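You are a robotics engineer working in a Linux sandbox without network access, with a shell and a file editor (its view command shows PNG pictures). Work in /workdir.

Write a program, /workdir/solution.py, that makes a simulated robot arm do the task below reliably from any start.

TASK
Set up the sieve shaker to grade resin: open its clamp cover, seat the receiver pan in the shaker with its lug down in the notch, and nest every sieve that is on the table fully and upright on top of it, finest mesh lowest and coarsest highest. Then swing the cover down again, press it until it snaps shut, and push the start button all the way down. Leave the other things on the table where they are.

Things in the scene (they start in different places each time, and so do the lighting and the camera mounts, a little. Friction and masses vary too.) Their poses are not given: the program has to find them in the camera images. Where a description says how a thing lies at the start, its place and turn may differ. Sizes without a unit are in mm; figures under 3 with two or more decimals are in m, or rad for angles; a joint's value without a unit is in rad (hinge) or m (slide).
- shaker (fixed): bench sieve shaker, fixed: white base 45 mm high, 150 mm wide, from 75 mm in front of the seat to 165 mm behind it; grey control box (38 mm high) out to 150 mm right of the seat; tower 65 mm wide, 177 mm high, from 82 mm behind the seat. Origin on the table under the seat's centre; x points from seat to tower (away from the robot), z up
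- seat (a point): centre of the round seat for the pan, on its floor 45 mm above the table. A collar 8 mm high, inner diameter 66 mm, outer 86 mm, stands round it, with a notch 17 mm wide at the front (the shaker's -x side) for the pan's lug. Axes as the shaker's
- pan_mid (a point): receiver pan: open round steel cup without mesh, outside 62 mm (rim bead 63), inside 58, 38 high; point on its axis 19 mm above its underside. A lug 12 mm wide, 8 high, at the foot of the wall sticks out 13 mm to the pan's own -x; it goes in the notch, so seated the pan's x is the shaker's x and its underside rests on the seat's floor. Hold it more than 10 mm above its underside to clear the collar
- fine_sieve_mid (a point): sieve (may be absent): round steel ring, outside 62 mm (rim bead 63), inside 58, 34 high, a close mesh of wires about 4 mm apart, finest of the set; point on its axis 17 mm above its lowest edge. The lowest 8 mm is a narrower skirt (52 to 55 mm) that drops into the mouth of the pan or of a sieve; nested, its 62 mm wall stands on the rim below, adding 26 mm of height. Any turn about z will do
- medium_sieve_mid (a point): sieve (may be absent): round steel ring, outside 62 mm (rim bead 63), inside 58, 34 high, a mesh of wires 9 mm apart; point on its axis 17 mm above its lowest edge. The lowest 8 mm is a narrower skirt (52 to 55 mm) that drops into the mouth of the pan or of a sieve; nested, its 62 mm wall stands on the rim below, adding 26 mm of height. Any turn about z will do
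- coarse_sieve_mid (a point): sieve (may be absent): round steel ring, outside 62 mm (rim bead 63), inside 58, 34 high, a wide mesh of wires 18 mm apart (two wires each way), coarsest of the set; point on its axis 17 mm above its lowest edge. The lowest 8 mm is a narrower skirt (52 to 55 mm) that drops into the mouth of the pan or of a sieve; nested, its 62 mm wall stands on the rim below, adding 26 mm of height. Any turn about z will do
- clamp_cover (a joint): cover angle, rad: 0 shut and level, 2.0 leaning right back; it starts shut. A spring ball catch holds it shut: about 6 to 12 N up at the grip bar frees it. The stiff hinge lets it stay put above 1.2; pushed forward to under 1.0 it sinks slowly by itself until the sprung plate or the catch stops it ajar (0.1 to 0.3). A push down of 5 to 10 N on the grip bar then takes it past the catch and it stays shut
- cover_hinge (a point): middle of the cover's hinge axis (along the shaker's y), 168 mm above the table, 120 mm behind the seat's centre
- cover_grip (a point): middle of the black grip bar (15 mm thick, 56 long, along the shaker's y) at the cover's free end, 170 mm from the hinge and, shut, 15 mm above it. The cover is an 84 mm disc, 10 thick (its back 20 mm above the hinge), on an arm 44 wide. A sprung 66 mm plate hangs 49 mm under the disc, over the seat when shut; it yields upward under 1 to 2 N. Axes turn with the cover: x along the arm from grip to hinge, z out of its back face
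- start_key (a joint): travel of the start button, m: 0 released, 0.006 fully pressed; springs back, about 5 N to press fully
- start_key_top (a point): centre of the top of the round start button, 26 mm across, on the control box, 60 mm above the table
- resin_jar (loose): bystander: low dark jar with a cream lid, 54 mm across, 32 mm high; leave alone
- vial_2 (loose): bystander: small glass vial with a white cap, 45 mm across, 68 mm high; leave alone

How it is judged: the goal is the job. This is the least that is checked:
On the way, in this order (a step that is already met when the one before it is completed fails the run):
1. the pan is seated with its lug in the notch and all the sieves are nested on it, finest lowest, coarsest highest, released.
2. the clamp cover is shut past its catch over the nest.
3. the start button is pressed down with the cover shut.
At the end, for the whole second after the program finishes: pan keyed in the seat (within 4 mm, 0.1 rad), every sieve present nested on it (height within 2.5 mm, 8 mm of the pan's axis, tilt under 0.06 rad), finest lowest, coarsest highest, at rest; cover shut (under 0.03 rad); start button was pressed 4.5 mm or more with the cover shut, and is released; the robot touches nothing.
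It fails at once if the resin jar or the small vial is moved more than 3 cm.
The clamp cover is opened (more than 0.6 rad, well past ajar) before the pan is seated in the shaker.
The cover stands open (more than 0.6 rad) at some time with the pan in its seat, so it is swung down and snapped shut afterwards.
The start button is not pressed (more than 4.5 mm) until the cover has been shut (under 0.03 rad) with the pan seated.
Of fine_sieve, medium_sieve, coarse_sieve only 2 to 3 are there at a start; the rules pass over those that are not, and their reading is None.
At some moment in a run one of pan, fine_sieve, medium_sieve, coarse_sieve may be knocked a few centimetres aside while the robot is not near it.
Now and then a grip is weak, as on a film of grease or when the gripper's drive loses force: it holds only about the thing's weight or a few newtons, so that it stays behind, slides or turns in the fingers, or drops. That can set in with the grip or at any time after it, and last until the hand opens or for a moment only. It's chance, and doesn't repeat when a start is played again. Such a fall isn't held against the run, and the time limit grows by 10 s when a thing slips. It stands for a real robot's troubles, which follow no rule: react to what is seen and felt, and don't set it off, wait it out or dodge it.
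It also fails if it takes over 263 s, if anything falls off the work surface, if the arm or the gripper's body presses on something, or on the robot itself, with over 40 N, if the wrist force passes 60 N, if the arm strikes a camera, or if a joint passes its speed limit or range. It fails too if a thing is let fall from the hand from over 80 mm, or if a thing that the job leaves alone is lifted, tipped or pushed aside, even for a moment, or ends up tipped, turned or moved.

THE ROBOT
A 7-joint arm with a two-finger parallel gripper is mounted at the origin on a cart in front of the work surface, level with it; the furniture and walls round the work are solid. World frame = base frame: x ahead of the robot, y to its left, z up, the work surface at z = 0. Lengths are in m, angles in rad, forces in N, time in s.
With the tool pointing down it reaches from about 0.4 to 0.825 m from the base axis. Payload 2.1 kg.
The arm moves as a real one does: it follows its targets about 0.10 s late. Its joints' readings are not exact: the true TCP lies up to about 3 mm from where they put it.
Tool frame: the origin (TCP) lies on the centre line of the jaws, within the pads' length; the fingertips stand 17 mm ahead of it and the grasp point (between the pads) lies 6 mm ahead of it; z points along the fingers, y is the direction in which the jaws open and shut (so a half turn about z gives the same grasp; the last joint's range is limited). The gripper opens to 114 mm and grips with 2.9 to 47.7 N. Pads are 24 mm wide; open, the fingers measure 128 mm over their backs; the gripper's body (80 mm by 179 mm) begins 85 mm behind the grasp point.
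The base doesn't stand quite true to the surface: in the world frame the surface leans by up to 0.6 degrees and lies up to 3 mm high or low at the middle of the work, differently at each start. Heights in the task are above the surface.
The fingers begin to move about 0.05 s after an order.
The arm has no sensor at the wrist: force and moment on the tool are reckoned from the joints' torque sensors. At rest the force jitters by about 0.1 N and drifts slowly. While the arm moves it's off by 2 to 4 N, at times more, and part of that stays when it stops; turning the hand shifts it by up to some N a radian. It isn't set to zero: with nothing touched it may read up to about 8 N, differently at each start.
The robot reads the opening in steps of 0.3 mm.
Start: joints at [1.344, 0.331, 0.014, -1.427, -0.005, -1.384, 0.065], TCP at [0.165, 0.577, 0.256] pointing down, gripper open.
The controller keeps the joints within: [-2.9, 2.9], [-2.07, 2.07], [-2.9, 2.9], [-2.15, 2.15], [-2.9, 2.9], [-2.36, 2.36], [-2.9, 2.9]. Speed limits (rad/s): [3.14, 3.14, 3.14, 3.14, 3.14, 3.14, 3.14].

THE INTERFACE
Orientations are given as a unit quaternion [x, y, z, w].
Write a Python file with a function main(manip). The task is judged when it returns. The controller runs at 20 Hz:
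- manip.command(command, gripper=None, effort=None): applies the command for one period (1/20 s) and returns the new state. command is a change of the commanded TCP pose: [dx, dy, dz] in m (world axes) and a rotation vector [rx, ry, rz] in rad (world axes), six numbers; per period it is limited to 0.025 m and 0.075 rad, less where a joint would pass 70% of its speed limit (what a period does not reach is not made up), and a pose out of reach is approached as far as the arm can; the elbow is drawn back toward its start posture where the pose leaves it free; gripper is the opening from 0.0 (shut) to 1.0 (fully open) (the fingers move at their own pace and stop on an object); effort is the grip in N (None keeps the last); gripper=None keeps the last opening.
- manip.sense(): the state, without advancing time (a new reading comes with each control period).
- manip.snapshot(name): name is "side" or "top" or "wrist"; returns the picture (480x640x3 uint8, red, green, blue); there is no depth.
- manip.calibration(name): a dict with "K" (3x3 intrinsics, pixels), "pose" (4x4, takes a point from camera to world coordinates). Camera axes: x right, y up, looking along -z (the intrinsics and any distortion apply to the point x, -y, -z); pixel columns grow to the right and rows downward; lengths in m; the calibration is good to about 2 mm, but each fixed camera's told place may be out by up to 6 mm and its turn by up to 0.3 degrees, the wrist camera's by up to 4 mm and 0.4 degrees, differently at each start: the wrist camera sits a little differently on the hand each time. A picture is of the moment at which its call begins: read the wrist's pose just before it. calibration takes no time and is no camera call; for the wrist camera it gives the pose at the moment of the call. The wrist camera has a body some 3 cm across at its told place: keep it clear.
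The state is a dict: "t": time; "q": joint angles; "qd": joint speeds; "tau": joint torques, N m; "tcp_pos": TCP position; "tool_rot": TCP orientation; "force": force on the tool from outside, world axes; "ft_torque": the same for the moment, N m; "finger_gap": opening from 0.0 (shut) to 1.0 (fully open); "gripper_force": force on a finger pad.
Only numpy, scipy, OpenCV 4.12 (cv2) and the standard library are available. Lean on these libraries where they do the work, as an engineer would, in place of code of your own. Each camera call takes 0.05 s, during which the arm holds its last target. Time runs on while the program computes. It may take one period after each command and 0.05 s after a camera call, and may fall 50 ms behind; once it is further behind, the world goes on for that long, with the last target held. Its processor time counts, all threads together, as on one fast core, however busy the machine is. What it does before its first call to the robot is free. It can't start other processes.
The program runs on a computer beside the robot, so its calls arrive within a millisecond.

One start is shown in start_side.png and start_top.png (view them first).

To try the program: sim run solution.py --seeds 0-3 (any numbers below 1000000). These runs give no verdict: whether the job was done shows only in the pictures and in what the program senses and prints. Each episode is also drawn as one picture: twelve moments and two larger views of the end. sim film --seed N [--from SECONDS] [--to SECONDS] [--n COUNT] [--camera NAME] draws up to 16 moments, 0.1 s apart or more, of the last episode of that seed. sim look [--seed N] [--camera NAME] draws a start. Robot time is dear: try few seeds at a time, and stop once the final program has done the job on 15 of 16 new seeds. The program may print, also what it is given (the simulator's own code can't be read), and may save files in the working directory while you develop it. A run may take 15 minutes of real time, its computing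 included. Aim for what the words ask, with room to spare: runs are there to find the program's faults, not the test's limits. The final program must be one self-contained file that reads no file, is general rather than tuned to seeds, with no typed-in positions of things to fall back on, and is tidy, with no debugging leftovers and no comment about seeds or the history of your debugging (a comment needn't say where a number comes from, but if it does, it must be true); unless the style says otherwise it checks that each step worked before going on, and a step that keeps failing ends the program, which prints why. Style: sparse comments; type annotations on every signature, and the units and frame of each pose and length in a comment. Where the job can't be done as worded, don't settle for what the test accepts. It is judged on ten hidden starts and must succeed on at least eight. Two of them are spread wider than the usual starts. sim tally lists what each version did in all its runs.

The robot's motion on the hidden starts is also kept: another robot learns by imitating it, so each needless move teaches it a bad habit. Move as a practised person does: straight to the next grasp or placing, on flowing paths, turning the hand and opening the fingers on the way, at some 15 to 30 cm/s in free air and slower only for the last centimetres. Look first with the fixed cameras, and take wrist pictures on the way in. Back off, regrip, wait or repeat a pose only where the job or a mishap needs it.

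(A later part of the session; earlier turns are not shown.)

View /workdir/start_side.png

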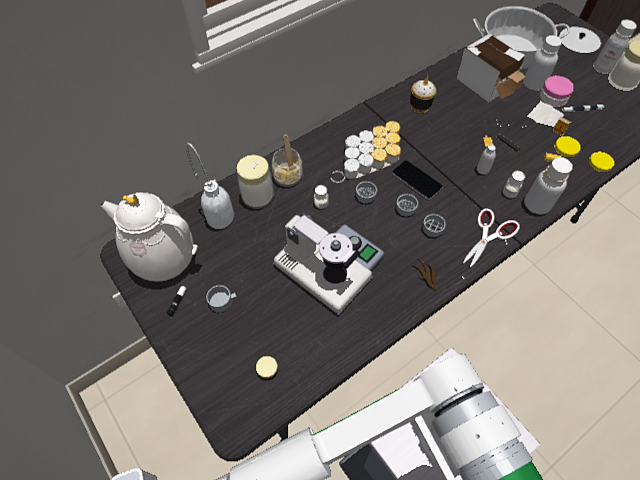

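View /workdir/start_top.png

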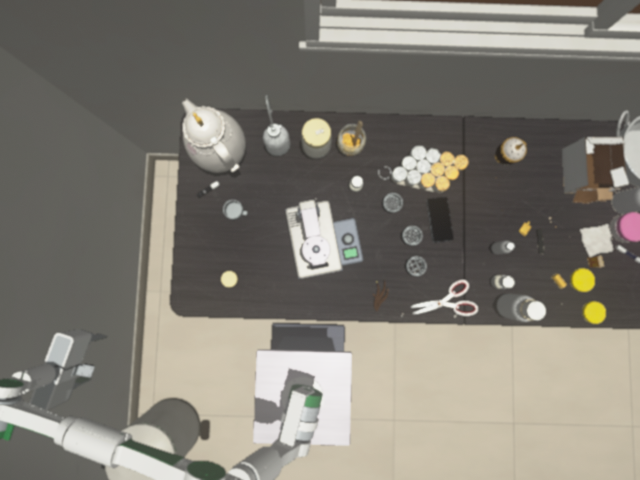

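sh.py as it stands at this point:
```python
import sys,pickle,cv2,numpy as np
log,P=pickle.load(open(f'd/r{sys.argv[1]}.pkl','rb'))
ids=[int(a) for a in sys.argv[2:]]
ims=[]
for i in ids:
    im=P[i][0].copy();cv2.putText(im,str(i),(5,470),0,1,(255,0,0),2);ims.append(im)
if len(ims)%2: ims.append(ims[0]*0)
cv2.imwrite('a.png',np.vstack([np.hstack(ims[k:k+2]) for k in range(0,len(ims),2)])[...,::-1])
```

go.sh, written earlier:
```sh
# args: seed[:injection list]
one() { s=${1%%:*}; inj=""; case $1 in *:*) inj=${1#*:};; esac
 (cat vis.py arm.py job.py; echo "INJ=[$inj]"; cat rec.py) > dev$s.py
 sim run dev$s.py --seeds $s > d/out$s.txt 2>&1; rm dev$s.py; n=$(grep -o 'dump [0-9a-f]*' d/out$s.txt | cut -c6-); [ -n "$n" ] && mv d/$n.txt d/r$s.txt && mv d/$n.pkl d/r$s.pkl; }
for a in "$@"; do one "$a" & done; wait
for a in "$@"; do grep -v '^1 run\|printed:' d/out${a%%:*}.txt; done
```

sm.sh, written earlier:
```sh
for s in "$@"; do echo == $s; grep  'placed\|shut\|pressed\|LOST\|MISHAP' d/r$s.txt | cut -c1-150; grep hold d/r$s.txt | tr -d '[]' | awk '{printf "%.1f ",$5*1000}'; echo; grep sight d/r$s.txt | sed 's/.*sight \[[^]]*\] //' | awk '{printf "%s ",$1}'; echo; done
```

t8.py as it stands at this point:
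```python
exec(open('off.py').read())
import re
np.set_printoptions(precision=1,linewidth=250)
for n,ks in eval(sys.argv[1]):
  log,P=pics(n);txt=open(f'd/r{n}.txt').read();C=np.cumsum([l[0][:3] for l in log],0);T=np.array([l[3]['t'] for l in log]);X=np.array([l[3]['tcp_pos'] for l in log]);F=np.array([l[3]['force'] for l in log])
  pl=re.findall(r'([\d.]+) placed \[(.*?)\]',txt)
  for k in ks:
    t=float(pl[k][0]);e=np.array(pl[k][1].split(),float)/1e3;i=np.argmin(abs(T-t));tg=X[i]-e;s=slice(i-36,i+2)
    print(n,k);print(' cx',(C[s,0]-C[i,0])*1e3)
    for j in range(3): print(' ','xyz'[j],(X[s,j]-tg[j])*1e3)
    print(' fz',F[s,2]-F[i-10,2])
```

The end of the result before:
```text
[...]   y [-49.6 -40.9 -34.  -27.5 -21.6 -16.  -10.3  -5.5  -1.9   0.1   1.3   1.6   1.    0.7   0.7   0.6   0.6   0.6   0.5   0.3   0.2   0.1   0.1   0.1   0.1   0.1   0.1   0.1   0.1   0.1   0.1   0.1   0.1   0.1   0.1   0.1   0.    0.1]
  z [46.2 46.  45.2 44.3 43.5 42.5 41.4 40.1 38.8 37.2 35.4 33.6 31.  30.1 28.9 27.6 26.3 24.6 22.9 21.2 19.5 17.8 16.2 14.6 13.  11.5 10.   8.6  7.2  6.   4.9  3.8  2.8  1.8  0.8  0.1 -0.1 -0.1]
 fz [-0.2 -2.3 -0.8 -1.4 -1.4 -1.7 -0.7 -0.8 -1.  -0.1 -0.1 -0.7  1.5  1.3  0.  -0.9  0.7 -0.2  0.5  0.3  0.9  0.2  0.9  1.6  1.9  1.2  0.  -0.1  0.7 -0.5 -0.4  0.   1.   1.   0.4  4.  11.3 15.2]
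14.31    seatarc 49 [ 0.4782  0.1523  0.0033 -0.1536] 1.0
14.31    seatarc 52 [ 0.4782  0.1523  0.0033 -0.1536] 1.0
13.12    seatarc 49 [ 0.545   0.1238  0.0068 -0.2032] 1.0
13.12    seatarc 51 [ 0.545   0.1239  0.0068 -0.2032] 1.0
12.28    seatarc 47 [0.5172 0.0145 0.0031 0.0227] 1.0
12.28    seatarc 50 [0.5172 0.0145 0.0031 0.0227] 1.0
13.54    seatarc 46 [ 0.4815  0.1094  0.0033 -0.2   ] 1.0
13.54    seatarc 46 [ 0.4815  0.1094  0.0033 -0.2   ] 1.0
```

```bash
cd /workdir && grep -v ' sw ' d/r20.txt | awk '$1>22 && $1<29' | cut -c1-160; grep -v ' sw ' d/r18.txt | awk '$1>22 && $1<29' | cut -c1-160; sh go.sh 22 23 24 25; sh sm.sh 22 23 24 25
```

View /workdir/pics/film_54_20.png

```text
22.27 PIC 17 wrist
22.27   sight [ 0.4821 -0.4958  0.0075] 0.97 [0.035  0.0488 0.0898 0.    ]
23.88 PIC 18 wrist
23.88 hold [ 0.0003 -0.001   0.0004  0.0064] 0.95 1
25.77 PIC 19 wrist
25.77 hold [-0.0003 -0.001  -0.0001  0.0041] 0.98 1
25.77    rim [-0.734  -1.4848 -0.3827] 0.008 0.98
26.43 PIC 20 wrist
26.43 hold [-0.0003 -0.0011 -0.0001 -0.0014] 0.96 1
27.68 placed [ 0.309   0.1263 -4.6008] [0.7548 0.7426 2.2747]
27.88 PIC 21 wrist
27.88    rim [0.0772 0.2378 0.2006] 0.003 0.99
22.22 PIC 16 wrist
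22.22   sight [ 0.5145 -0.3272  0.0106] 0.77 [0.035  0.0513 0.0823 0.    ]
22.22 grasp coarse [ 0.5145 -0.3272  0.0438 -0.0003  0.    ] 0.03 0.216 0.114
22.67 PIC 17 wrist
22.67   sight [ 0.5137 -0.3293  0.006 ] 0.87 [0.035  0.0559 0.0773 0.    ]
24.27 PIC 18 wrist
24.27 hold [-0.0006 -0.0015 -0.0007 -0.0048] 0.99 1
25.97 PIC 19 wrist
25.97 hold [-0.0007 -0.0016 -0.0008 -0.002 ] 0.98 1
25.97    rim [ 0.3268 -0.6842 -0.9477] 0.026 0.98
26.62 PIC 20 wrist
26.62 hold [-0.0006 -0.0016 -0.0013 -0.0016] 0.99 1
27.87 placed [ 0.3531 -0.0738 -4.6658] [ 1.1952 -1.6234  4.1581]
28.07 PIC 21 wrist
28.07    rim [ 0.0934 -0.0814  0.2611] 0.009 0.98
seed 22: ran (42.59 s, 0.34 s of it while the program computed)
  peaks (forces smoothed over 0.04 s; joint_speed as a share of its limit): {'wrist_N': 21.56, 'joint_speed': 0.37}
    dump c969b5 t 41.225
seed 22 drawn, picture: /workdir/pics/film_56_22.png
seed 23: ran (39.26 s, 0.41 s of it while the program computed)
  peaks (forces smoothed over 0.04 s; joint_speed as a share of its limit): {'wrist_N': 21.69, 'joint_speed': 0.51}
    dump c18c97 t 37.9583
seed 23 drawn, picture: /workdir/pics/film_57_23.png
seed 24: ran (39.2 s, 0.35 s of it while the program computed)
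  peaks (forces smoothed over 0.04 s; joint_speed as a share of its limit): {'wrist_N': 21.29, 'joint_speed': 0.46}
    dump 5ef0bf t 37.9
seed 24 drawn, picture: /workdir/pics/film_59_24.png
seed 25: ran (44.36 s, 0.51 s of it while the program computed)
  peaks (forces smoothed over 0.04 s; joint_speed as a share of its limit): {'wrist_N': 22.58, 'joint_speed': 0.37}
    dump adfc93 t 42.95
seed 25 drawn, picture: /workdir/pics/film_58_25.png
== 22
13.97 placed [-0.1067 -0.2034 -0.2823] [-0.5831  1.1273  8.0448]
19.82 placed [-0.087  -0.2198 -0.2587] [-0.4167  1.1955  7.5172]
26.43 placed [-0.0726 -0.176  -0.0903] [-0.9327 -0.8761  6.4453]
32.12 placed [-0.0835 -0.1801 -0.0839] [-2.1153 -2.1411  9.2115]
36.92 shut [0.0007 0.0017 0.0028] [-3.0706 -1.2597 23.053 ]
40.48 pressed True 0.005008966810902335 [ 0.6562  0.1068 12.1486]
3.8 4.0 -0.5 -0.4 -0.4 -0.6 -0.6 -0.5 -1.1 -1.0 -1.0 
0.99 1.0 1.0 0.24 0.99 1.0 0.99 1.0 0.99 
== 23
15.26 placed [-0.8808  0.4569 -0.3049] [-0.482  -0.707  11.4347]
21.96 placed [-0.0503  0.0517 -1.7526] [0.6933 0.8839 6.4666]
28.41 placed [-0.1847  0.213  -0.3418] [ 2.4067 -0.9545  8.4599]
33.36 shut [ 0.0002  0.0016 -0.0004] [-1.8926  0.5466 18.3856]
37.16 pressed True 0.00905667151986865 [-2.9192 -0.9548 15.4413]
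4.3 4.3 0.1 -0.1 -0.0 -0.7 -0.8 -0.9 
0.96 0.98 0.98 0.97 0.97 0.53 0.93 
== 24
14.60 placed [-0.1534 -0.5061 -0.1212] [-0.1527  0.3324  6.2973]
22.50 placed [ 0.0286 -0.2497 -0.1645] [-0.1168  2.419   9.1085]
28.50 placed [-0.3191  0.5317  0.0041] [-0.278   2.5339  7.0406]
33.50 shut [ 0.0003 -0.0022 -0.0015] [-3.8492 -3.7969 21.3516]
33.75 LOST [ 0.0035 -0.0069  0.0019 -0.0084 -0.006  -0.0069]
33.80 LOST [ 0.0044 -0.0087  0.0021 -0.0078 -0.0069 -0.0158]
37.15 pressed True 0.005776096516019014 [-0.1472 -0.1926 12.4396]
3.4 3.4 0.1 0.4 0.5 -0.7 -0.1 0.1 
0.97 1.0 1.0 0.98 1.0 0.98 
== 25
13.52 placed [-0.0567 -0.3333 -0.7523] [-1.4987  0.5021  9.8674]
19.43 placed [-0.1205 -0.349  -0.3563] [-1.6064  0.9005  7.1724]
26.88 placed [-0.0922 -0.2685 -0.3978] [-0.0596 -0.4148  6.1807]
33.80 placed [-0.1576 -0.2105 -0.5434] [1.9924 0.0164 8.998 ]
38.55 shut [-0.0003 -0.0017  0.0023] [-7.5621 -4.2131 21.4403]
42.20 pressed True 0.007065644643627064 [-2.4828  2.1788 12.6336]
3.4 3.4 -0.7 -0.7 -0.8 -0.7 -0.7 -0.6 -1.2 -1.2 -1.2 
0.95 0.98 0.99 0.99 0.93 0.98 0.9 0.97 0.9
```

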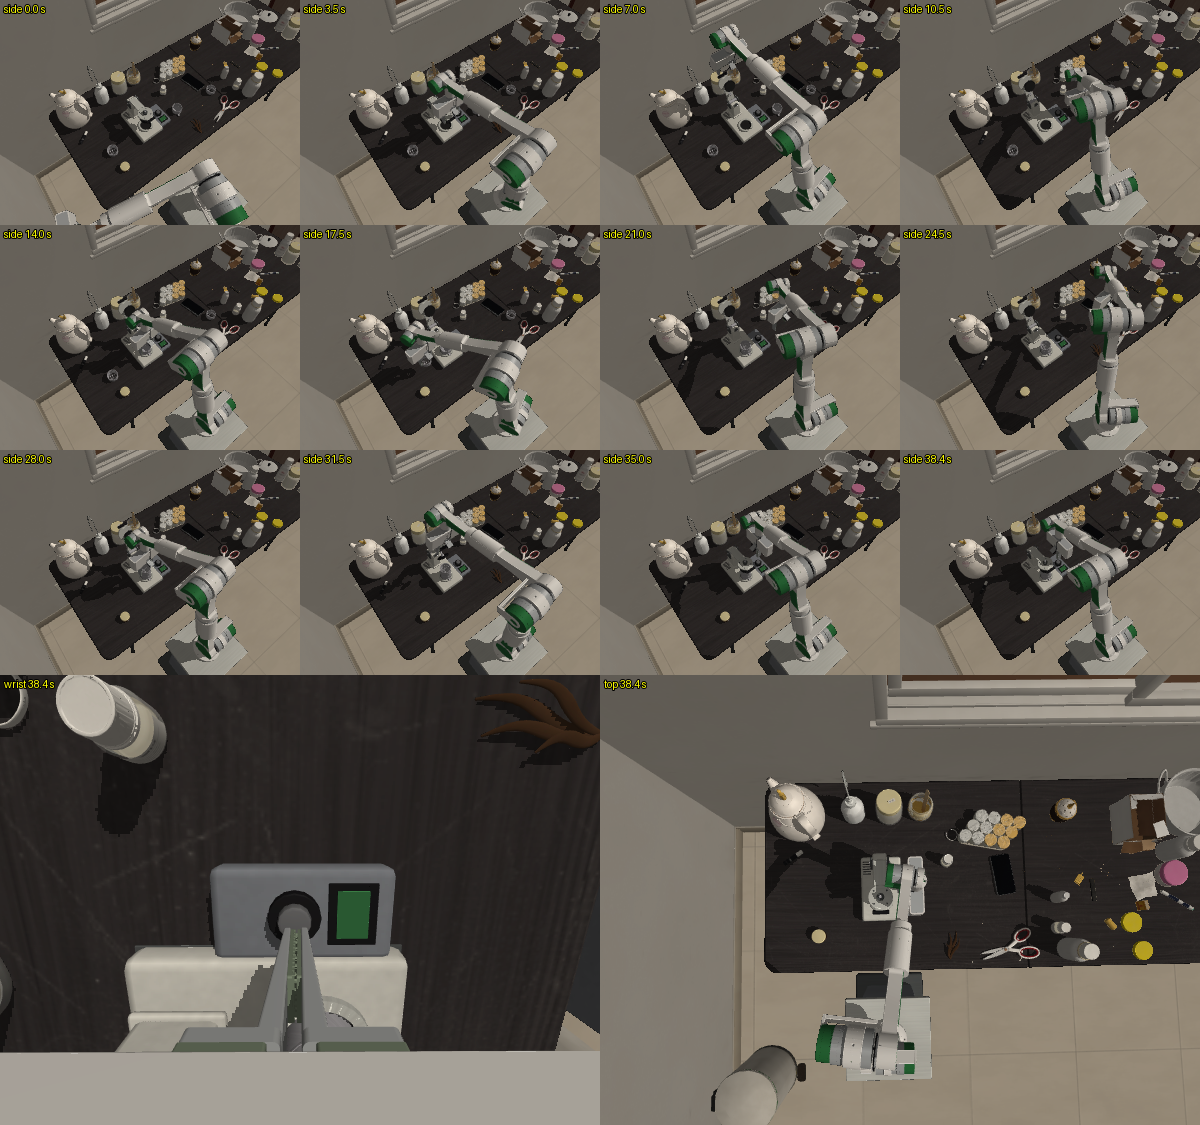

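```bash
cd /workdir && cat > t10.py <<'E'
exec(open('off.py').read())
import re
np.set_printoptions(precision=1,linewidth=250,suppress=True)
for n in eval(sys.argv[1]):
  log,P=pics(n);T=np.array([l[3]['t'] for l in log]);X=np.array([l[3]['tcp_pos'] for l in log]);F=np.array([l[3]['force'] for l in log]);txt=open(f'd/r{n}.txt').read()
  t=float(re.findall(r'([\d.]+) '+sys.argv[2],txt)[0]);i=np.argmin(abs(T-t));s=slice(i-18,i+5)
  print(n,'z',(X[s,2]-X[i,2])*1e3);print(n,'f',F[s,2]-F[i-18,2])
E
python3 t10.py "[22,24,23,18]" pressed; python3 t10.py "[22,24,25,18]" shut; grep -h ' ca ' d/r2[0-5].txt
```

```text
22 z [17.6 15.2 13.7 12.9 12.  11.2 10.2  9.2  8.2  7.1  6.1  5.4  4.5  3.6  2.7  1.8  0.8  0.1  0.  -0.1 -0.   0.   0.1]
22 f [ 0.  -2.7 -3.1 -3.1 -3.1 -3.2 -3.3 -2.  -2.3 -1.3  0.7  0.4  0.2  0.7  0.5  1.4  2.6  8.4 10.7 13.5 11.7  8.4  5.2]
24 z [15.7 14.2 13.3 12.4 11.5 10.6  9.6  8.6  7.6  6.6  5.8  5.   4.2  3.3  2.3  1.4  0.4  0.1  0.  -0.1 -0.   0.1  0.2]
24 f [ 0.   0.1 -0.5 -1.3 -1.2 -1.4 -1.4 -1.4 -1.4 -1.2 -0.2 -0.8  0.5  1.6  1.9  3.2  3.9  8.4 12.5 14.6 12.5 10.1  6.8]
23 z [16.1 15.1 14.2 13.2 12.2 11.1 10.1  9.   8.   7.   6.   5.3  4.5  3.6  2.6  1.7  0.7  0.1  0.  -0.1 -0.   0.1  0.1]
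23 f [ 0.   0.6  1.   1.5  1.2  0.7  1.6  0.6 -0.1  0.7  1.5  2.2  2.5  3.1  3.6  4.4  4.7 10.  15.2 17.4 14.9 12.1  9.7]
18 z [16.8 15.9 15.  14.  12.9 11.9 10.8  9.8  8.8  7.8  6.7  5.9  5.2  4.3  3.4  2.5  1.6  0.6  0.  -0.1 -0.1 -0.1  0. ]
18 f [ 0.  -0.3 -0.4 -0.4 -0.5 -0.9 -1.4 -2.1 -1.8 -1.4 -1.3  0.5  0.3  1.   1.5  2.1  4.   4.6  8.4 10.9 11.6 10.2  7.8]
22 z [92.3 84.6 76.5 68.2 60.3 52.  43.5 36.  29.4 21.5 15.7  9.2  5.8  3.7  1.9  0.4  0.2  0.1  0.  -0.1 -2.3 -1.9 -2. ]
22 f [ 0.  -1.5  0.3  0.9  0.2 -2.2 -0.5  8.5  6.2  4.4  0.1 -7.2 -0.5 -1.7  0.4  2.4 10.4 15.  21.2 23.9 -1.8  1.6 -0.7]
24 z [79.9 71.6 63.8 55.7 47.  38.6 32.3 24.9 19.1 12.   7.5  5.8  4.3  2.7  1.3  0.2  0.2  0.1  0.  -0.  -1.7 -1.5 -1.9]
24 f [ 0.   0.4 -0.  -0.3  0.4  2.4  7.2  2.6  0.4 -6.4 -4.  -1.7 -2.8 -2.9 -0.8  6.5  9.9 14.9 19.9 21.5  0.6 -1.1 -1.7]
25 z [100.   92.5  84.6  76.4  68.1  60.3  51.9  43.4  35.9  29.3  21.2  15.2   9.1   4.6   2.7   1.2   0.2   0.1   0.   -0.   -1.8  -1.7  -2. ]
25 f [ 0.  -1.6 -2.6 -3.6 -4.3 -2.2 -4.  -2.8  3.9  3.8 -1.4 -1.2 -9.  -5.6 -2.9 -2.4  2.7 10.6 15.7 18.4 -4.7 -4.8 -8.7]
18 z [78.7 70.4 62.6 54.7 46.3 37.9 31.7 24.4 16.9 10.5  7.1  5.6  3.8  2.2  0.8  0.2  0.2  0.1  0.  -0.  -2.4 -1.7 -2. ]
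18 f [  0.   -2.1  -2.4  -0.5  -1.3   4.3   5.7   5.6  -9.3 -10.4  -3.   -3.4  -3.9  -2.8  -1.8   5.8   8.5  12.9  17.7  18.4  -2.9  -1.4  -3.1]
32.92    ca [-0.0007  0.0005 -0.0002] 0.9230769230769231
39.44    ca [-0.0004  0.0002  0.0001] 0.8333333333333334
37.12    ca [-0.0012  0.0004 -0.    ] 0.978021978021978
33.56    ca [-0.0018  0.0005 -0.0001] 0.9662921348314607
33.70    ca [-0.0012  0.0001 -0.0006] 0.9662921348314607
38.75    ca [-0.0023  0.     -0.0007] 0.9213483146067416
```

```bash
cd /workdir && cat > t11.py <<'E'
exec(open('off.py').read())
np.set_printoptions(precision=3,linewidth=250,suppress=True)
for n in eval(sys.argv[1]):
  log,P=pics(n);T=np.array([l[3]['t'] for l in log]);X=np.array([l[3]['tcp_pos'] for l in log]);G=np.array([l[1] for l in log])
  st=np.where((G[1:]==0)&(G[:-1]!=0))[0]+1;en=np.where((G[1:]!=0)&(G[:-1]==0))[0]+1
  for k,(a,b) in enumerate(zip(st,en)):
    if 0<k<3: print(n,k,T[a],' '.join('%.1f:%s'%(T[j]-T[a],((X[j]-X[b])*1e3).round().astype(int)) for j in range(a+20,b,6)))
E
python3 t11.py "[22,23,24,25]"
```

```text
22 1 9.775 1.0:[  22 -324   44] 1.3:[  15 -259   45] 1.7:[   8 -194   45] 1.9:[   1 -130   46] 2.2:[ -7 -66  46] 2.5:[ -8 -19  42] 2.8:[ 0  2 34] 3.2:[ 1  0 25] 3.5:[ 0  0 16] 3.8:[0 0 8] 4.1:[0 0 1]
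22 2 16.625 1.1:[  26 -203   15] 1.4:[   0 -130   23] 1.7:[-19 -63  29] 2.0:[-10 -24  24] 2.4:[ 0  0 19] 2.6:[ 2  1 13] 2.9:[0 0 5]
23 1 10.4083 1.0:[ 153 -274   44] 1.3:[ 127 -237   44] 1.6:[ 101 -201   45] 1.9:[  71 -170   45] 2.2:[  38 -139   45] 2.5:[  9 -99  46] 2.8:[-13 -57  46] 3.1:[-14 -21  44] 3.4:[ 0  0 36] 3.8:[ 1  0 26] 4.1:[ 1 -1 16] 4.4:[0 0 7] 4.7:[0 0 1]
23 2 18.2583 1.1:[  40 -296   17] 1.4:[  15 -222   22] 1.7:[  -9 -148   26] 2.0:[-34 -75  30] 2.3:[-26 -35  27] 2.6:[-3 -3 23] 3.0:[ 2  0 17] 3.2:[ 0 -1  8] 3.6:[0 0 2]
24 1 10.15 1.0:[   3 -458   38] 1.3:[   1 -375   40] 1.7:[  -3 -295   42] 1.9:[  -6 -216   43] 2.2:[ -10 -136   44] 2.5:[-16 -59  45] 2.8:[ -7 -14  42] 3.2:[-1  0 31] 3.5:[ 1  0 23] 3.8:[ 0  0 14] 4.1:[0 0 6] 4.4:[0 0 0]
24 2 18.3 1.1:[ 108 -458   10] 1.3:[  84 -379   15] 1.6:[  57 -305   19] 1.9:[  31 -230   22] 2.2:[   5 -156   26] 2.6:[-20 -83  30] 2.9:[-17 -40  26] 3.2:[-2 -4 21] 3.6:[ 2  0 15] 3.8:[1 0 7] 4.1:[0 0 0]
25 1 9.9667 1.1:[ 32 187  41] 1.4:[  9 107  44] 1.7:[-9 38 44] 2.0:[-3  5 39] 2.3:[ 3  0 30] 2.6:[ 0  0 20] 2.9:[ 0  0 12] 3.2:[0 0 5] 3.5:[0 0 0]
25 2 16.2333 1.1:[ -61 -204   15] 1.4:[ -44 -129   23] 1.7:[-31 -60  27] 2.0:[-13 -22  25] 2.4:[ 0  0 19] 2.6:[ 2  0 13] 2.9:[0 0 5]
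```

```bash
cd /workdir && sh go.sh "22:(2,1.55,'drop')" "23:(2,2.25,'drop')" "24:(1,2.75,'drop'),(3,1.3,'drop')" "25:(1,1.3,'drop')"; sh sm.sh 22 23 24 25
```

```text
seed 22: ran (51.53 s, 1.23 s of it while the program computed)
  peaks (forces smoothed over 0.04 s; joint_speed as a share of its limit): {'wrist_N': 20.88, 'joint_speed': 0.38}
    Fine: it slipped out of the fingers
    Fine: it is not to be seen where it stood
    dump c969b5 t 50.1083
seed 22 drawn, picture: /workdir/pics/film_63_22.png
seed 23: ran (53.0 s, 1.45 s of it while the program computed)
  peaks (forces smoothed over 0.04 s; joint_speed as a share of its limit): {'wrist_N': 20.85, 'joint_speed': 0.51}
    Fine: it slipped out of the fingers
    Fine: it does not nest
    dump c18c97 t 51.6333
seed 23 drawn, picture: /workdir/pics/film_62_23.png
seed 24: ran (18.76 s, 1.96 s of it while the program computed)
  peaks (forces smoothed over 0.04 s; joint_speed as a share of its limit): {'wrist_N': 12.85, 'joint_speed': 0.24}
    Pan: it slipped out of the fingers
    Stopped: the pan is not to be found standing upright
    dump 5ef0bf t 17.4
seed 24 drawn, picture: /workdir/pics/film_61_24.png
seed 25: ran (17.16 s, 2.01 s of it while the program computed)
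  peaks (forces smoothed over 0.04 s; joint_speed as a share of its limit): {'wrist_N': 13.63, 'joint_speed': 0.2}
    Pan: it slipped out of the fingers
    Stopped: the pan is not to be found standing upright
    dump adfc93 t 15.7833
seed 25 drawn, picture: /workdir/pics/film_60_25.png
== 22
14.39 placed [-0.0461 -0.2879 -0.2742] [-0.9843 -1.7236  7.5557]
19.09 MISHAP it slipped out of the fingers
22.35 MISHAP it is not to be seen where it stood
28.71 placed [ 0.8417 -0.1556  1.306 ] [-0.0296  0.7859  8.2713]
35.26 placed [-0.0319 -0.1377 -0.0609] [0.8134 0.9472 6.7139]
40.96 placed [-0.0725 -0.1643 -0.2654] [-0.2615 -0.7052  8.859 ]
45.76 shut [0.0005 0.0017 0.0024] [-6.3877  0.118  20.6453]
49.36 pressed True 0.005128593634026013 [-3.6099  0.8242 14.3672]
3.6 3.7 -0.6 -0.5 -2.3 -2.1 -2.2 -0.7 -0.5 -0.5 -1.1 -1.0 -1.2 
1.0 1.0 1.0 0.23 1.0 0.44 0.33 0.75 0.18 0.4 0.28 0.23 0.64 0.51 0.27 0.41 0.15 0.67 0.29 0.42 0.43 0.32 0.28 1.0 0.99 1.0 0.97 
== 23
15.42 placed [-0.8257  0.2828 -0.2365] [-0.2329  1.2643  8.5839]
21.28 MISHAP it slipped out of the fingers
26.58 MISHAP it does not nest
35.58 placed [-0.0406 -0.0273 -0.4354] [-0.5787  0.8071  7.282 ]
42.03 placed [-0.0801  0.0578 -0.2833] [0.7037 1.3418 8.1639]
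46.98 shut [ 0.0001  0.0016 -0.0001] [-1.5116  1.539  19.7803]
50.83 pressed True 0.009218206760184602 [-1.8101  0.3347 15.4104]
4.1 4.2 0.0 -0.1 -11.7 -2.5 -13.9 -14.4 0.2 -0.1 0.0 -0.4 -0.4 -0.4 
0.94 0.98 0.98 0.98 0.98 0.59 0.17 0.21 0.41 0.35 0.18 0.99 0.98 0.97 0.99 0.99 
== 24
14.07 MISHAP it slipped out of the fingers
3.6 -11.6 
0.97 0.98 0.44 0.23 0.52 0.4 0.32 0.24 0.25 1.0 0.65 0.31 0.42 0.35 
== 25
12.51 MISHAP it slipped out of the fingers
3.6 
0.97 0.96 0.35 0.27 0.26 0.24 0.37 0.35 0.39 0.28 0.27 1.0 0.32 0.39 0.3 0.22
```

```bash
cd /workdir && for s in 24 25; do grep -v ' sw ' d/r$s.txt | awk '$1>12' | cut -c1-130 | grep -v 'False$'; done; grep -v ' sw ' d/r23.txt | awk '$1>20 && $1<36' | cut -c1-130| grep -v 'False$'; python3 sh.py 24 9 10 11 12; cp a.png a24.png; python3 sh.py 25 7 8 9 10
```

```text
13.53 INJ drop
13.57 INJ drop
13.62 INJ drop
13.68 INJ drop
13.93 PIC 8 wrist
14.03 hold [ 0.006  -0.0051 -0.0116 -0.2459] 0.62 8
14.03    seatarc 49 [0.517  0.1559 0.0022 0.0147] 0.8163265306122449
14.03    seatarc 53 [0.5171 0.1559 0.0022 0.0147] 0.8301886792452831
14.07 MISHAP it slipped out of the fingers
14.97 PIC 9 wrist
14.97    rim [-1.3436  1.2711 -3.5697] 0.037 0.93
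15.08   sight [0.5049 0.1604 0.0179] 0.44 [0.035  0.0041 0.006  0.0848]
15.08   sight [0.452  0.2084 0.0016] 0.23 []
15.88 PIC 10 wrist
15.88    rim [ 0.962   1.8723 -8.1372] 0.025 0.69
15.95   sight [0.5101 0.1601 0.0015] 0.52 [0.035  0.0003 0.0012 0.0991]
15.95   sight [0.4906 0.0262 0.0016] 0.4 []
15.95   sight [ 0.6589  0.2077 -0.008 ] 0.32 []
15.95   sight [0.464  0.2001 0.0026] 0.24 []
15.95   sight [0.466  0.113  0.0064] 0.25 []
16.06    astray [0.5135 0.0609 0.0438] 0.22 0.47 0.44 True
16.06    astray [0.6011 0.1616 0.0556] 0.1 0.58 0.42 True
16.11    astray [0.5124 0.0633 0.0451] 0.08 0.42 0.41 True
16.11    astray [0.6011 0.1616 0.0538] 0.12 0.56 0.39 True
16.11    astray [0.5184 0.0645 0.0686] 0.17 0.49 0.38 True
16.11    astray [0.6012 0.1616 0.0566] 0.11 0.57 0.37 True
16.11    astray [0.5224 0.0736 0.0863] 0.11 0.44 0.36 True
16.16    astray [0.4371 0.122  0.0473] 0.02 0.43 0.29 True
16.91 PIC 11 wrist
16.91    rim [ 1.9421  0.4042 -2.4792] 0.003 0.72
17.07   sight [0.4766 0.4145 0.0039] 1.0 [0.051  0.1738 0.0272 0.    ]
17.07   sight [ 0.5163  0.1565 -0.0038] 0.65 [0.035  0.     0.0001 0.0978]
17.07   sight [ 0.4912  0.0283 -0.0028] 0.31 []
17.12   sight [ 0.6644  0.2072 -0.0036] 0.42 []
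17.12   sight [0.4694 0.2002 0.0049] 0.35 []
17.24    astray [0.5185 0.1567 0.0471] 0.23 0.67 0.55 True
17.24    astray [0.5183 0.1569 0.0494] 0.25 0.65 0.54 True
17.30    astray [0.5968 0.1623 0.0665] 0.12 0.51 0.52 True
17.30    astray [0.5959 0.162  0.0674] 0.21 0.57 0.5 True
17.30    astray [0.4949 0.0611 0.0517] 0.2 0.6 0.48 True
17.35    astray [0.4994 0.0651 0.0554] 0.04 0.48 0.47 True
17.35    astray [0.4985 0.0685 0.0695] 0.1 0.54 0.46 True
17.40    astray [0.5996 0.1925 0.0461] 0.02 0.4 0.35 True
12.01 INJ drop
12.06 INJ drop
12.11 INJ drop
12.16 INJ drop
12.21 INJ drop
12.51 MISHAP it slipped out of the fingers
13.31 PIC 8 wrist
13.31    rim [ 1.3436  1.072  -0.8521] 0.022 0.46
13.38   sight [0.5184 0.131  0.0009] 0.35 []
13.38   sight [ 0.438  -0.0104 -0.0057] 0.27 []
13.38   sight [0.5785 0.0536 0.0098] 0.26 []
13.38   sight [0.4566 0.0509 0.0104] 0.24 []
14.18 PIC 9 wrist
14.18    rim [ 1.5544  0.2777 -9.3589] 0.021 0.93
14.23   sight [ 0.5185  0.1347 -0.0012] 0.37 []
14.23   sight [ 0.4698 -0.1245 -0.0037] 0.35 []
14.23   sight [ 0.6615  0.0435 -0.0047] 0.39 []
14.23   sight [0.461  0.0537 0.0027] 0.28 []
14.23   sight [ 0.6189  0.0609 -0.003 ] 0.27 []
14.44    astray [0.5966 0.0003 0.0429] 0.04 0.5 0.4 True
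14.49    astray [ 0.5892 -0.0007  0.0563] 0.32 0.48 0.38 True
14.49    astray [0.4795 0.0664 0.0672] 0.07 0.5 0.37 True
14.54    astray [0.4804 0.0661 0.0713] 0.15 0.51 0.35 True
14.59    astray [ 0.5244 -0.0104  0.056 ] 0.03 0.4 0.35 True
14.59    astray [0.4772 0.0678 0.0611] 0.03 0.41 0.34 True
15.34 PIC 10 wrist
15.34    rim [ 1.1183  0.2191 -3.2666] 0.003 0.81
15.54   sight [ 0.4415 -0.2326  0.0007] 1.0 [0.0964 0.0052 0.0145 0.    ]
15.54   sight [ 0.5194  0.1327 -0.001 ] 0.32 []
15.54   sight [ 0.3574  0.2596 -0.0024] 0.39 []
15.54   sight [ 0.4717 -0.1211  0.0017] 0.3 []
15.54   sight [0.4627 0.0539 0.0027] 0.22 []
15.73    astray [0.5913 0.001  0.0508] 0.16 0.53 0.46 True
15.73    astray [0.4393 0.041  0.0516] 0.01 0.4 0.41 True
15.78    astray [0.5895 0.0016 0.0584] 0.2 0.49 0.4 True
15.78    astray [0.4382 0.0409 0.0476] 0.02 0.45 0.4 True
15.78    astray [0.4404 0.0407 0.0573] 0.05 0.42 0.38 True
15.78    astray [0.4391 0.0405 0.0533] 0.03 0.46 0.38 True
20.47 PIC 13 wrist
20.47 hold [ 0.0005 -0.0014 -0.0001  0.0001] 0.99 1
20.47    rim [ 0.3824 -1.4621 -1.2744] 0.003 0.77
20.72 INJ drop
20.77 INJ drop
20.82 INJ drop
20.87 INJ drop
21.12 PIC 14 wrist
21.23 hold [ 0.0077  0.0021 -0.0117  0.2709] 0.47 8
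21.28 MISHAP it slipped out of the fingers
22.18 PIC 15 wrist
22.18    rim [ 6.23   -5.8569 -5.7363] 0.039 0.69
22.18   sight [ 0.3982 -0.1066 -0.0021] 0.59 [0.035  0.0056 0.0303 0.    ]
22.23   sight [ 0.4267  0.0592 -0.002 ] 0.17 []
22.93 PIC 16 wrist
22.93    rim [ 1.7334 -6.1105 -3.6806] 0.012 0.59
23.02   sight [ 0.4356  0.0477 -0.0025] 0.21 []
23.02   sight [ 0.4209 -0.1291  0.0006] 0.41 []
23.02   sight [ 0.6297 -0.043  -0.0017] 0.35 []
23.02   sight [0.6359 0.0126 0.0034] 0.18 []
23.22    astray [ 0.4252 -0.0963  0.049 ] 0.18 1.0 0.63 True
23.22    astray [ 0.4308 -0.0904  0.0583] 0.17 0.89 0.61 True
23.22    astray [ 0.4309 -0.0904  0.0587] 0.17 0.87 0.52 True
23.27    astray [ 0.4476 -0.0842  0.1078] 0.26 0.65 0.49 True
23.27    astray [ 0.4482 -0.0847  0.0831] 0.03 0.45 0.48 True
23.27    astray [ 0.4823 -0.0188  0.0886] 0.15 0.57 0.46 True
23.27    astray [ 0.4253 -0.0962  0.0492] 0.18 1.0 0.45 True
23.27    astray [ 0.4775 -0.0165  0.0858] 0.33 0.57 0.44 True
23.32    astray [ 0.4428 -0.0864  0.0952] 0.22 0.68 0.41 True
23.32 grasp fine [ 0.4252 -0.0963  0.083  -0.3359  0.    ] 1.84 0.009 0.293
23.72 PIC 17 wrist
23.72 grasp fine [ 0.4257 -0.0946  0.0837 -0.3319  0.    ] 1.9 0.007 0.294
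24.12 PIC 18 wrist
25.52 PIC 19 wrist
25.52 hold [-0.0008 -0.0009 -0.0025  0.0229] 0.79 2
25.87 PIC 20 wrist
25.93 hold [-0.014  -0.0005 -0.0139 -0.2591] 0.83 8
25.93    rim [-0.519  -0.376  -1.5725] 0.007 0.84
26.58 PIC 21 wrist
26.58 hold [-0.0141 -0.0005 -0.0144 -0.2496] 0.77 2
26.58 MISHAP it does not nest
26.58 grasp fine [ 0.526  -0.3394  0.034  -0.4599  0.    ] 0.01 0.095 0.105
26.63 push 0.02888414206183604
30.48 PIC 22 wrist
30.48   sight [ 0.5318 -0.3407  0.0082] 0.99 [0.15   0.0026 0.0061 0.    ]
30.48 grasp fine [ 0.5318 -0.3407  0.0422 -0.4566  0.    ] 0.01 0.102 0.101
30.63 PIC 23 wrist
30.63   sight [ 0.5319 -0.3407  0.0083] 0.98 [0.1486 0.0036 0.0054 0.    ]
30.63 grasp fine [ 0.5319 -0.3407  0.0423 -0.4565  0.    ] 0.0 0.102 0.101
31.03 PIC 24 wrist
31.03   sight [ 0.5319 -0.3408  0.0086] 0.97 [0.1531 0.0031 0.0093 0.    ]
32.63 PIC 25 wrist
32.63 hold [ 0.0001 -0.0015  0.0002  0.0114] 0.89 1
33.93 PIC 26 wrist
33.93 hold [-0.0002 -0.0015 -0.0001  0.0051] 0.98 1
33.93    rim [ 0.3245 -1.4564 -1.3904] 0.002 0.73
34.58 PIC 27 wrist
34.58 hold [-0.0002 -0.0015  0.      0.0021] 0.98 1
35.58 placed [-0.0406 -0.0273 -0.4354] [-0.5787  0.8071  7.282 ]
35.78 PIC 28 wrist
35.78    rim [ 0.0809 -0.0636 -0.0849] 0.006 0.96
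35.98 grasp medium [ 0.493   0.3087  0.034  -0.4598  0.    ] 0.01 0.158 0.189
Traceback (most recent call last):
  File "/workdir/sh.py", line 6, in <module>
    im=P[i][0].copy();cv2.putText(im,str(i),(5,470),0,1,(255,0,0),2);ims.append(im)
       ~^^^
IndexError: list index out of range
```

```bash
cd /workdir && python3 sh.py 24 8 9 10 11; cp a.png a24.png; python3 sh.py 25 7 8 9 10; grep -v ' sw ' d/r22.txt | awk '$1>18 && $1<29' | cut -c1-130| grep -v 'False$'
```

View /workdir/a24.png

View /workdir/a.png

```text
18.64 PIC 13 wrist
18.64 hold [-0.0005 -0.0015 -0.0005  0.0061] 0.99 1
18.64    rim [ 0.1405 -1.685  -0.877 ] 0.001 0.86
18.64 INJ drop
18.69 INJ drop
18.74 INJ drop
18.79 INJ drop
19.09 MISHAP it slipped out of the fingers
19.99 PIC 14 wrist
19.99    rim [ 5.1277 -3.1721 -2.1949] 0.029 0.35
19.99   sight [0.4698 0.0732 0.0169] 0.44 [0.035  0.0019 0.0033 0.0866]
20.05   sight [0.4179 0.0232 0.0026] 0.33 []
20.05   sight [ 0.4451 -0.0493  0.0068] 0.75 [0.0384 0.0092 0.006  0.    ]
20.05   sight [ 0.5548 -0.0546  0.0011] 0.18 []
20.05 grasp fine [ 0.4451 -0.0493  0.0408 -0.8274  0.    ] 23.23 0.0 0.287
20.85 PIC 15 wrist
20.85   sight [ 0.4529 -0.0512 -0.0002] 0.4 []
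20.85   sight [0.4263 0.0316 0.0066] 0.28 []
20.85 grasp fine [ 0.4451 -0.0493  0.0353 -0.8274  0.    ] 22.2 0.0 0.287
21.25 PIC 16 wrist
21.25   sight [0.4249 0.0531 0.0038] 0.23 []
21.25   sight [ 0.4484 -0.0247  0.0018] 0.64 [0.035  0.0198 0.04   0.    ]
21.25 grasp fine [ 0.4451 -0.0493  0.0353 -0.8274  0.    ] 22.2 0.0 0.287
21.80 PIC 17 wrist
21.80   sight [ 0.4389 -0.024   0.0037] 0.51 [0.035  0.0091 0.0368 0.    ]
21.80   sight [0.4265 0.0435 0.0025] 0.27 []
21.80 grasp fine [ 0.4451 -0.0493  0.0353 -0.8274  0.    ] 22.2 0.0 0.287
22.35 PIC 18 wrist
22.35   sight [ 0.4414 -0.0517  0.0067] 0.41 []
22.35   sight [0.422  0.0538 0.0034] 0.15 []
22.35 MISHAP it is not to be seen where it stood
23.10 PIC 19 wrist
23.10    rim [0. 0. 0.] 0.0 0.0
23.10   sight [ 0.4485 -0.0261  0.001 ] 0.67 [0.035  0.0182 0.03   0.    ]
23.10   sight [ 0.4256  0.0411 -0.0041] 0.29 []
23.80 PIC 20 wrist
23.80    rim [-6.3623 -8.3711 -3.0126] 0.027 0.68
23.80   sight [0.4758 0.0882 0.0092] 0.42 []
23.80   sight [ 0.4539 -0.0493  0.0001] 0.43 []
23.80   sight [ 0.6125  0.0366 -0.0031] 0.32 []
23.85   sight [0.4273 0.0318 0.0018] 0.28 []
24.00    astray [ 0.451  -0.0332  0.0394] 0.07 0.93 0.9 True
24.00    astray [ 0.451  -0.0332  0.0395] 0.07 0.93 0.85 True
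24.00    astray [ 0.4511 -0.0332  0.0397] 0.07 0.96 0.74 True
24.00    astray [ 0.4511 -0.0332  0.0397] 0.07 0.94 0.71 True
24.00    astray [ 0.456  -0.0374  0.0753] 0.35 0.68 0.68 True
24.06    astray [ 0.4852 -0.0367  0.0554] 0.27 0.69 0.63 True
24.06    astray [ 0.4901 -0.0334  0.0314] 0.18 0.67 0.62 True
24.06    astray [ 0.4799 -0.0456  0.0838] 0.12 0.72 0.62 True
24.06    astray [ 0.4788 -0.046   0.09  ] 0.13 0.71 0.61 True
24.11    astray [ 0.4858 -0.0391  0.0538] 0.07 0.67 0.61 True
24.11    astray [ 0.4795 -0.0456  0.0854] 0.15 0.72 0.58 True
24.11    astray [ 0.4493 -0.0394  0.0736] 0.28 0.78 0.58 True
24.11    astray [ 0.4832 -0.0453  0.0744] 0.15 0.67 0.58 True
24.11    astray [ 0.4581 -0.0399  0.0868] 0.32 0.79 0.55 True
24.16 grasp fine [ 0.4511 -0.0332  0.0737 -0.7906  0.    ] 2.19 0.013 0.282
24.36 PIC 21 wrist
24.36 grasp fine [ 0.4511 -0.0332  0.0744 -0.7152  0.    ] 2.09 0.014 0.285
24.81 PIC 22 wrist
26.21 PIC 23 wrist
26.21 hold [-0.0017 -0.0016 -0.0023  0.0643] 0.93 1
27.16 PIC 24 wrist
27.16 hold [-0.0015 -0.0015 -0.0021  0.0661] 0.96 1
27.16    rim [-0.5125 -0.1434 -0.831 ] 0.003 0.7
27.81 PIC 25 wrist
27.81 hold [-0.0016 -0.0015 -0.0022  0.0691] 0.96 1
28.71 placed [ 0.8417 -0.1556  1.306 ] [-0.0296  0.7859  8.2713]
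28.91 PIC 26 wrist
28.91    rim [ 1.9227  1.3995 -0.2329] 0.004 0.99
```

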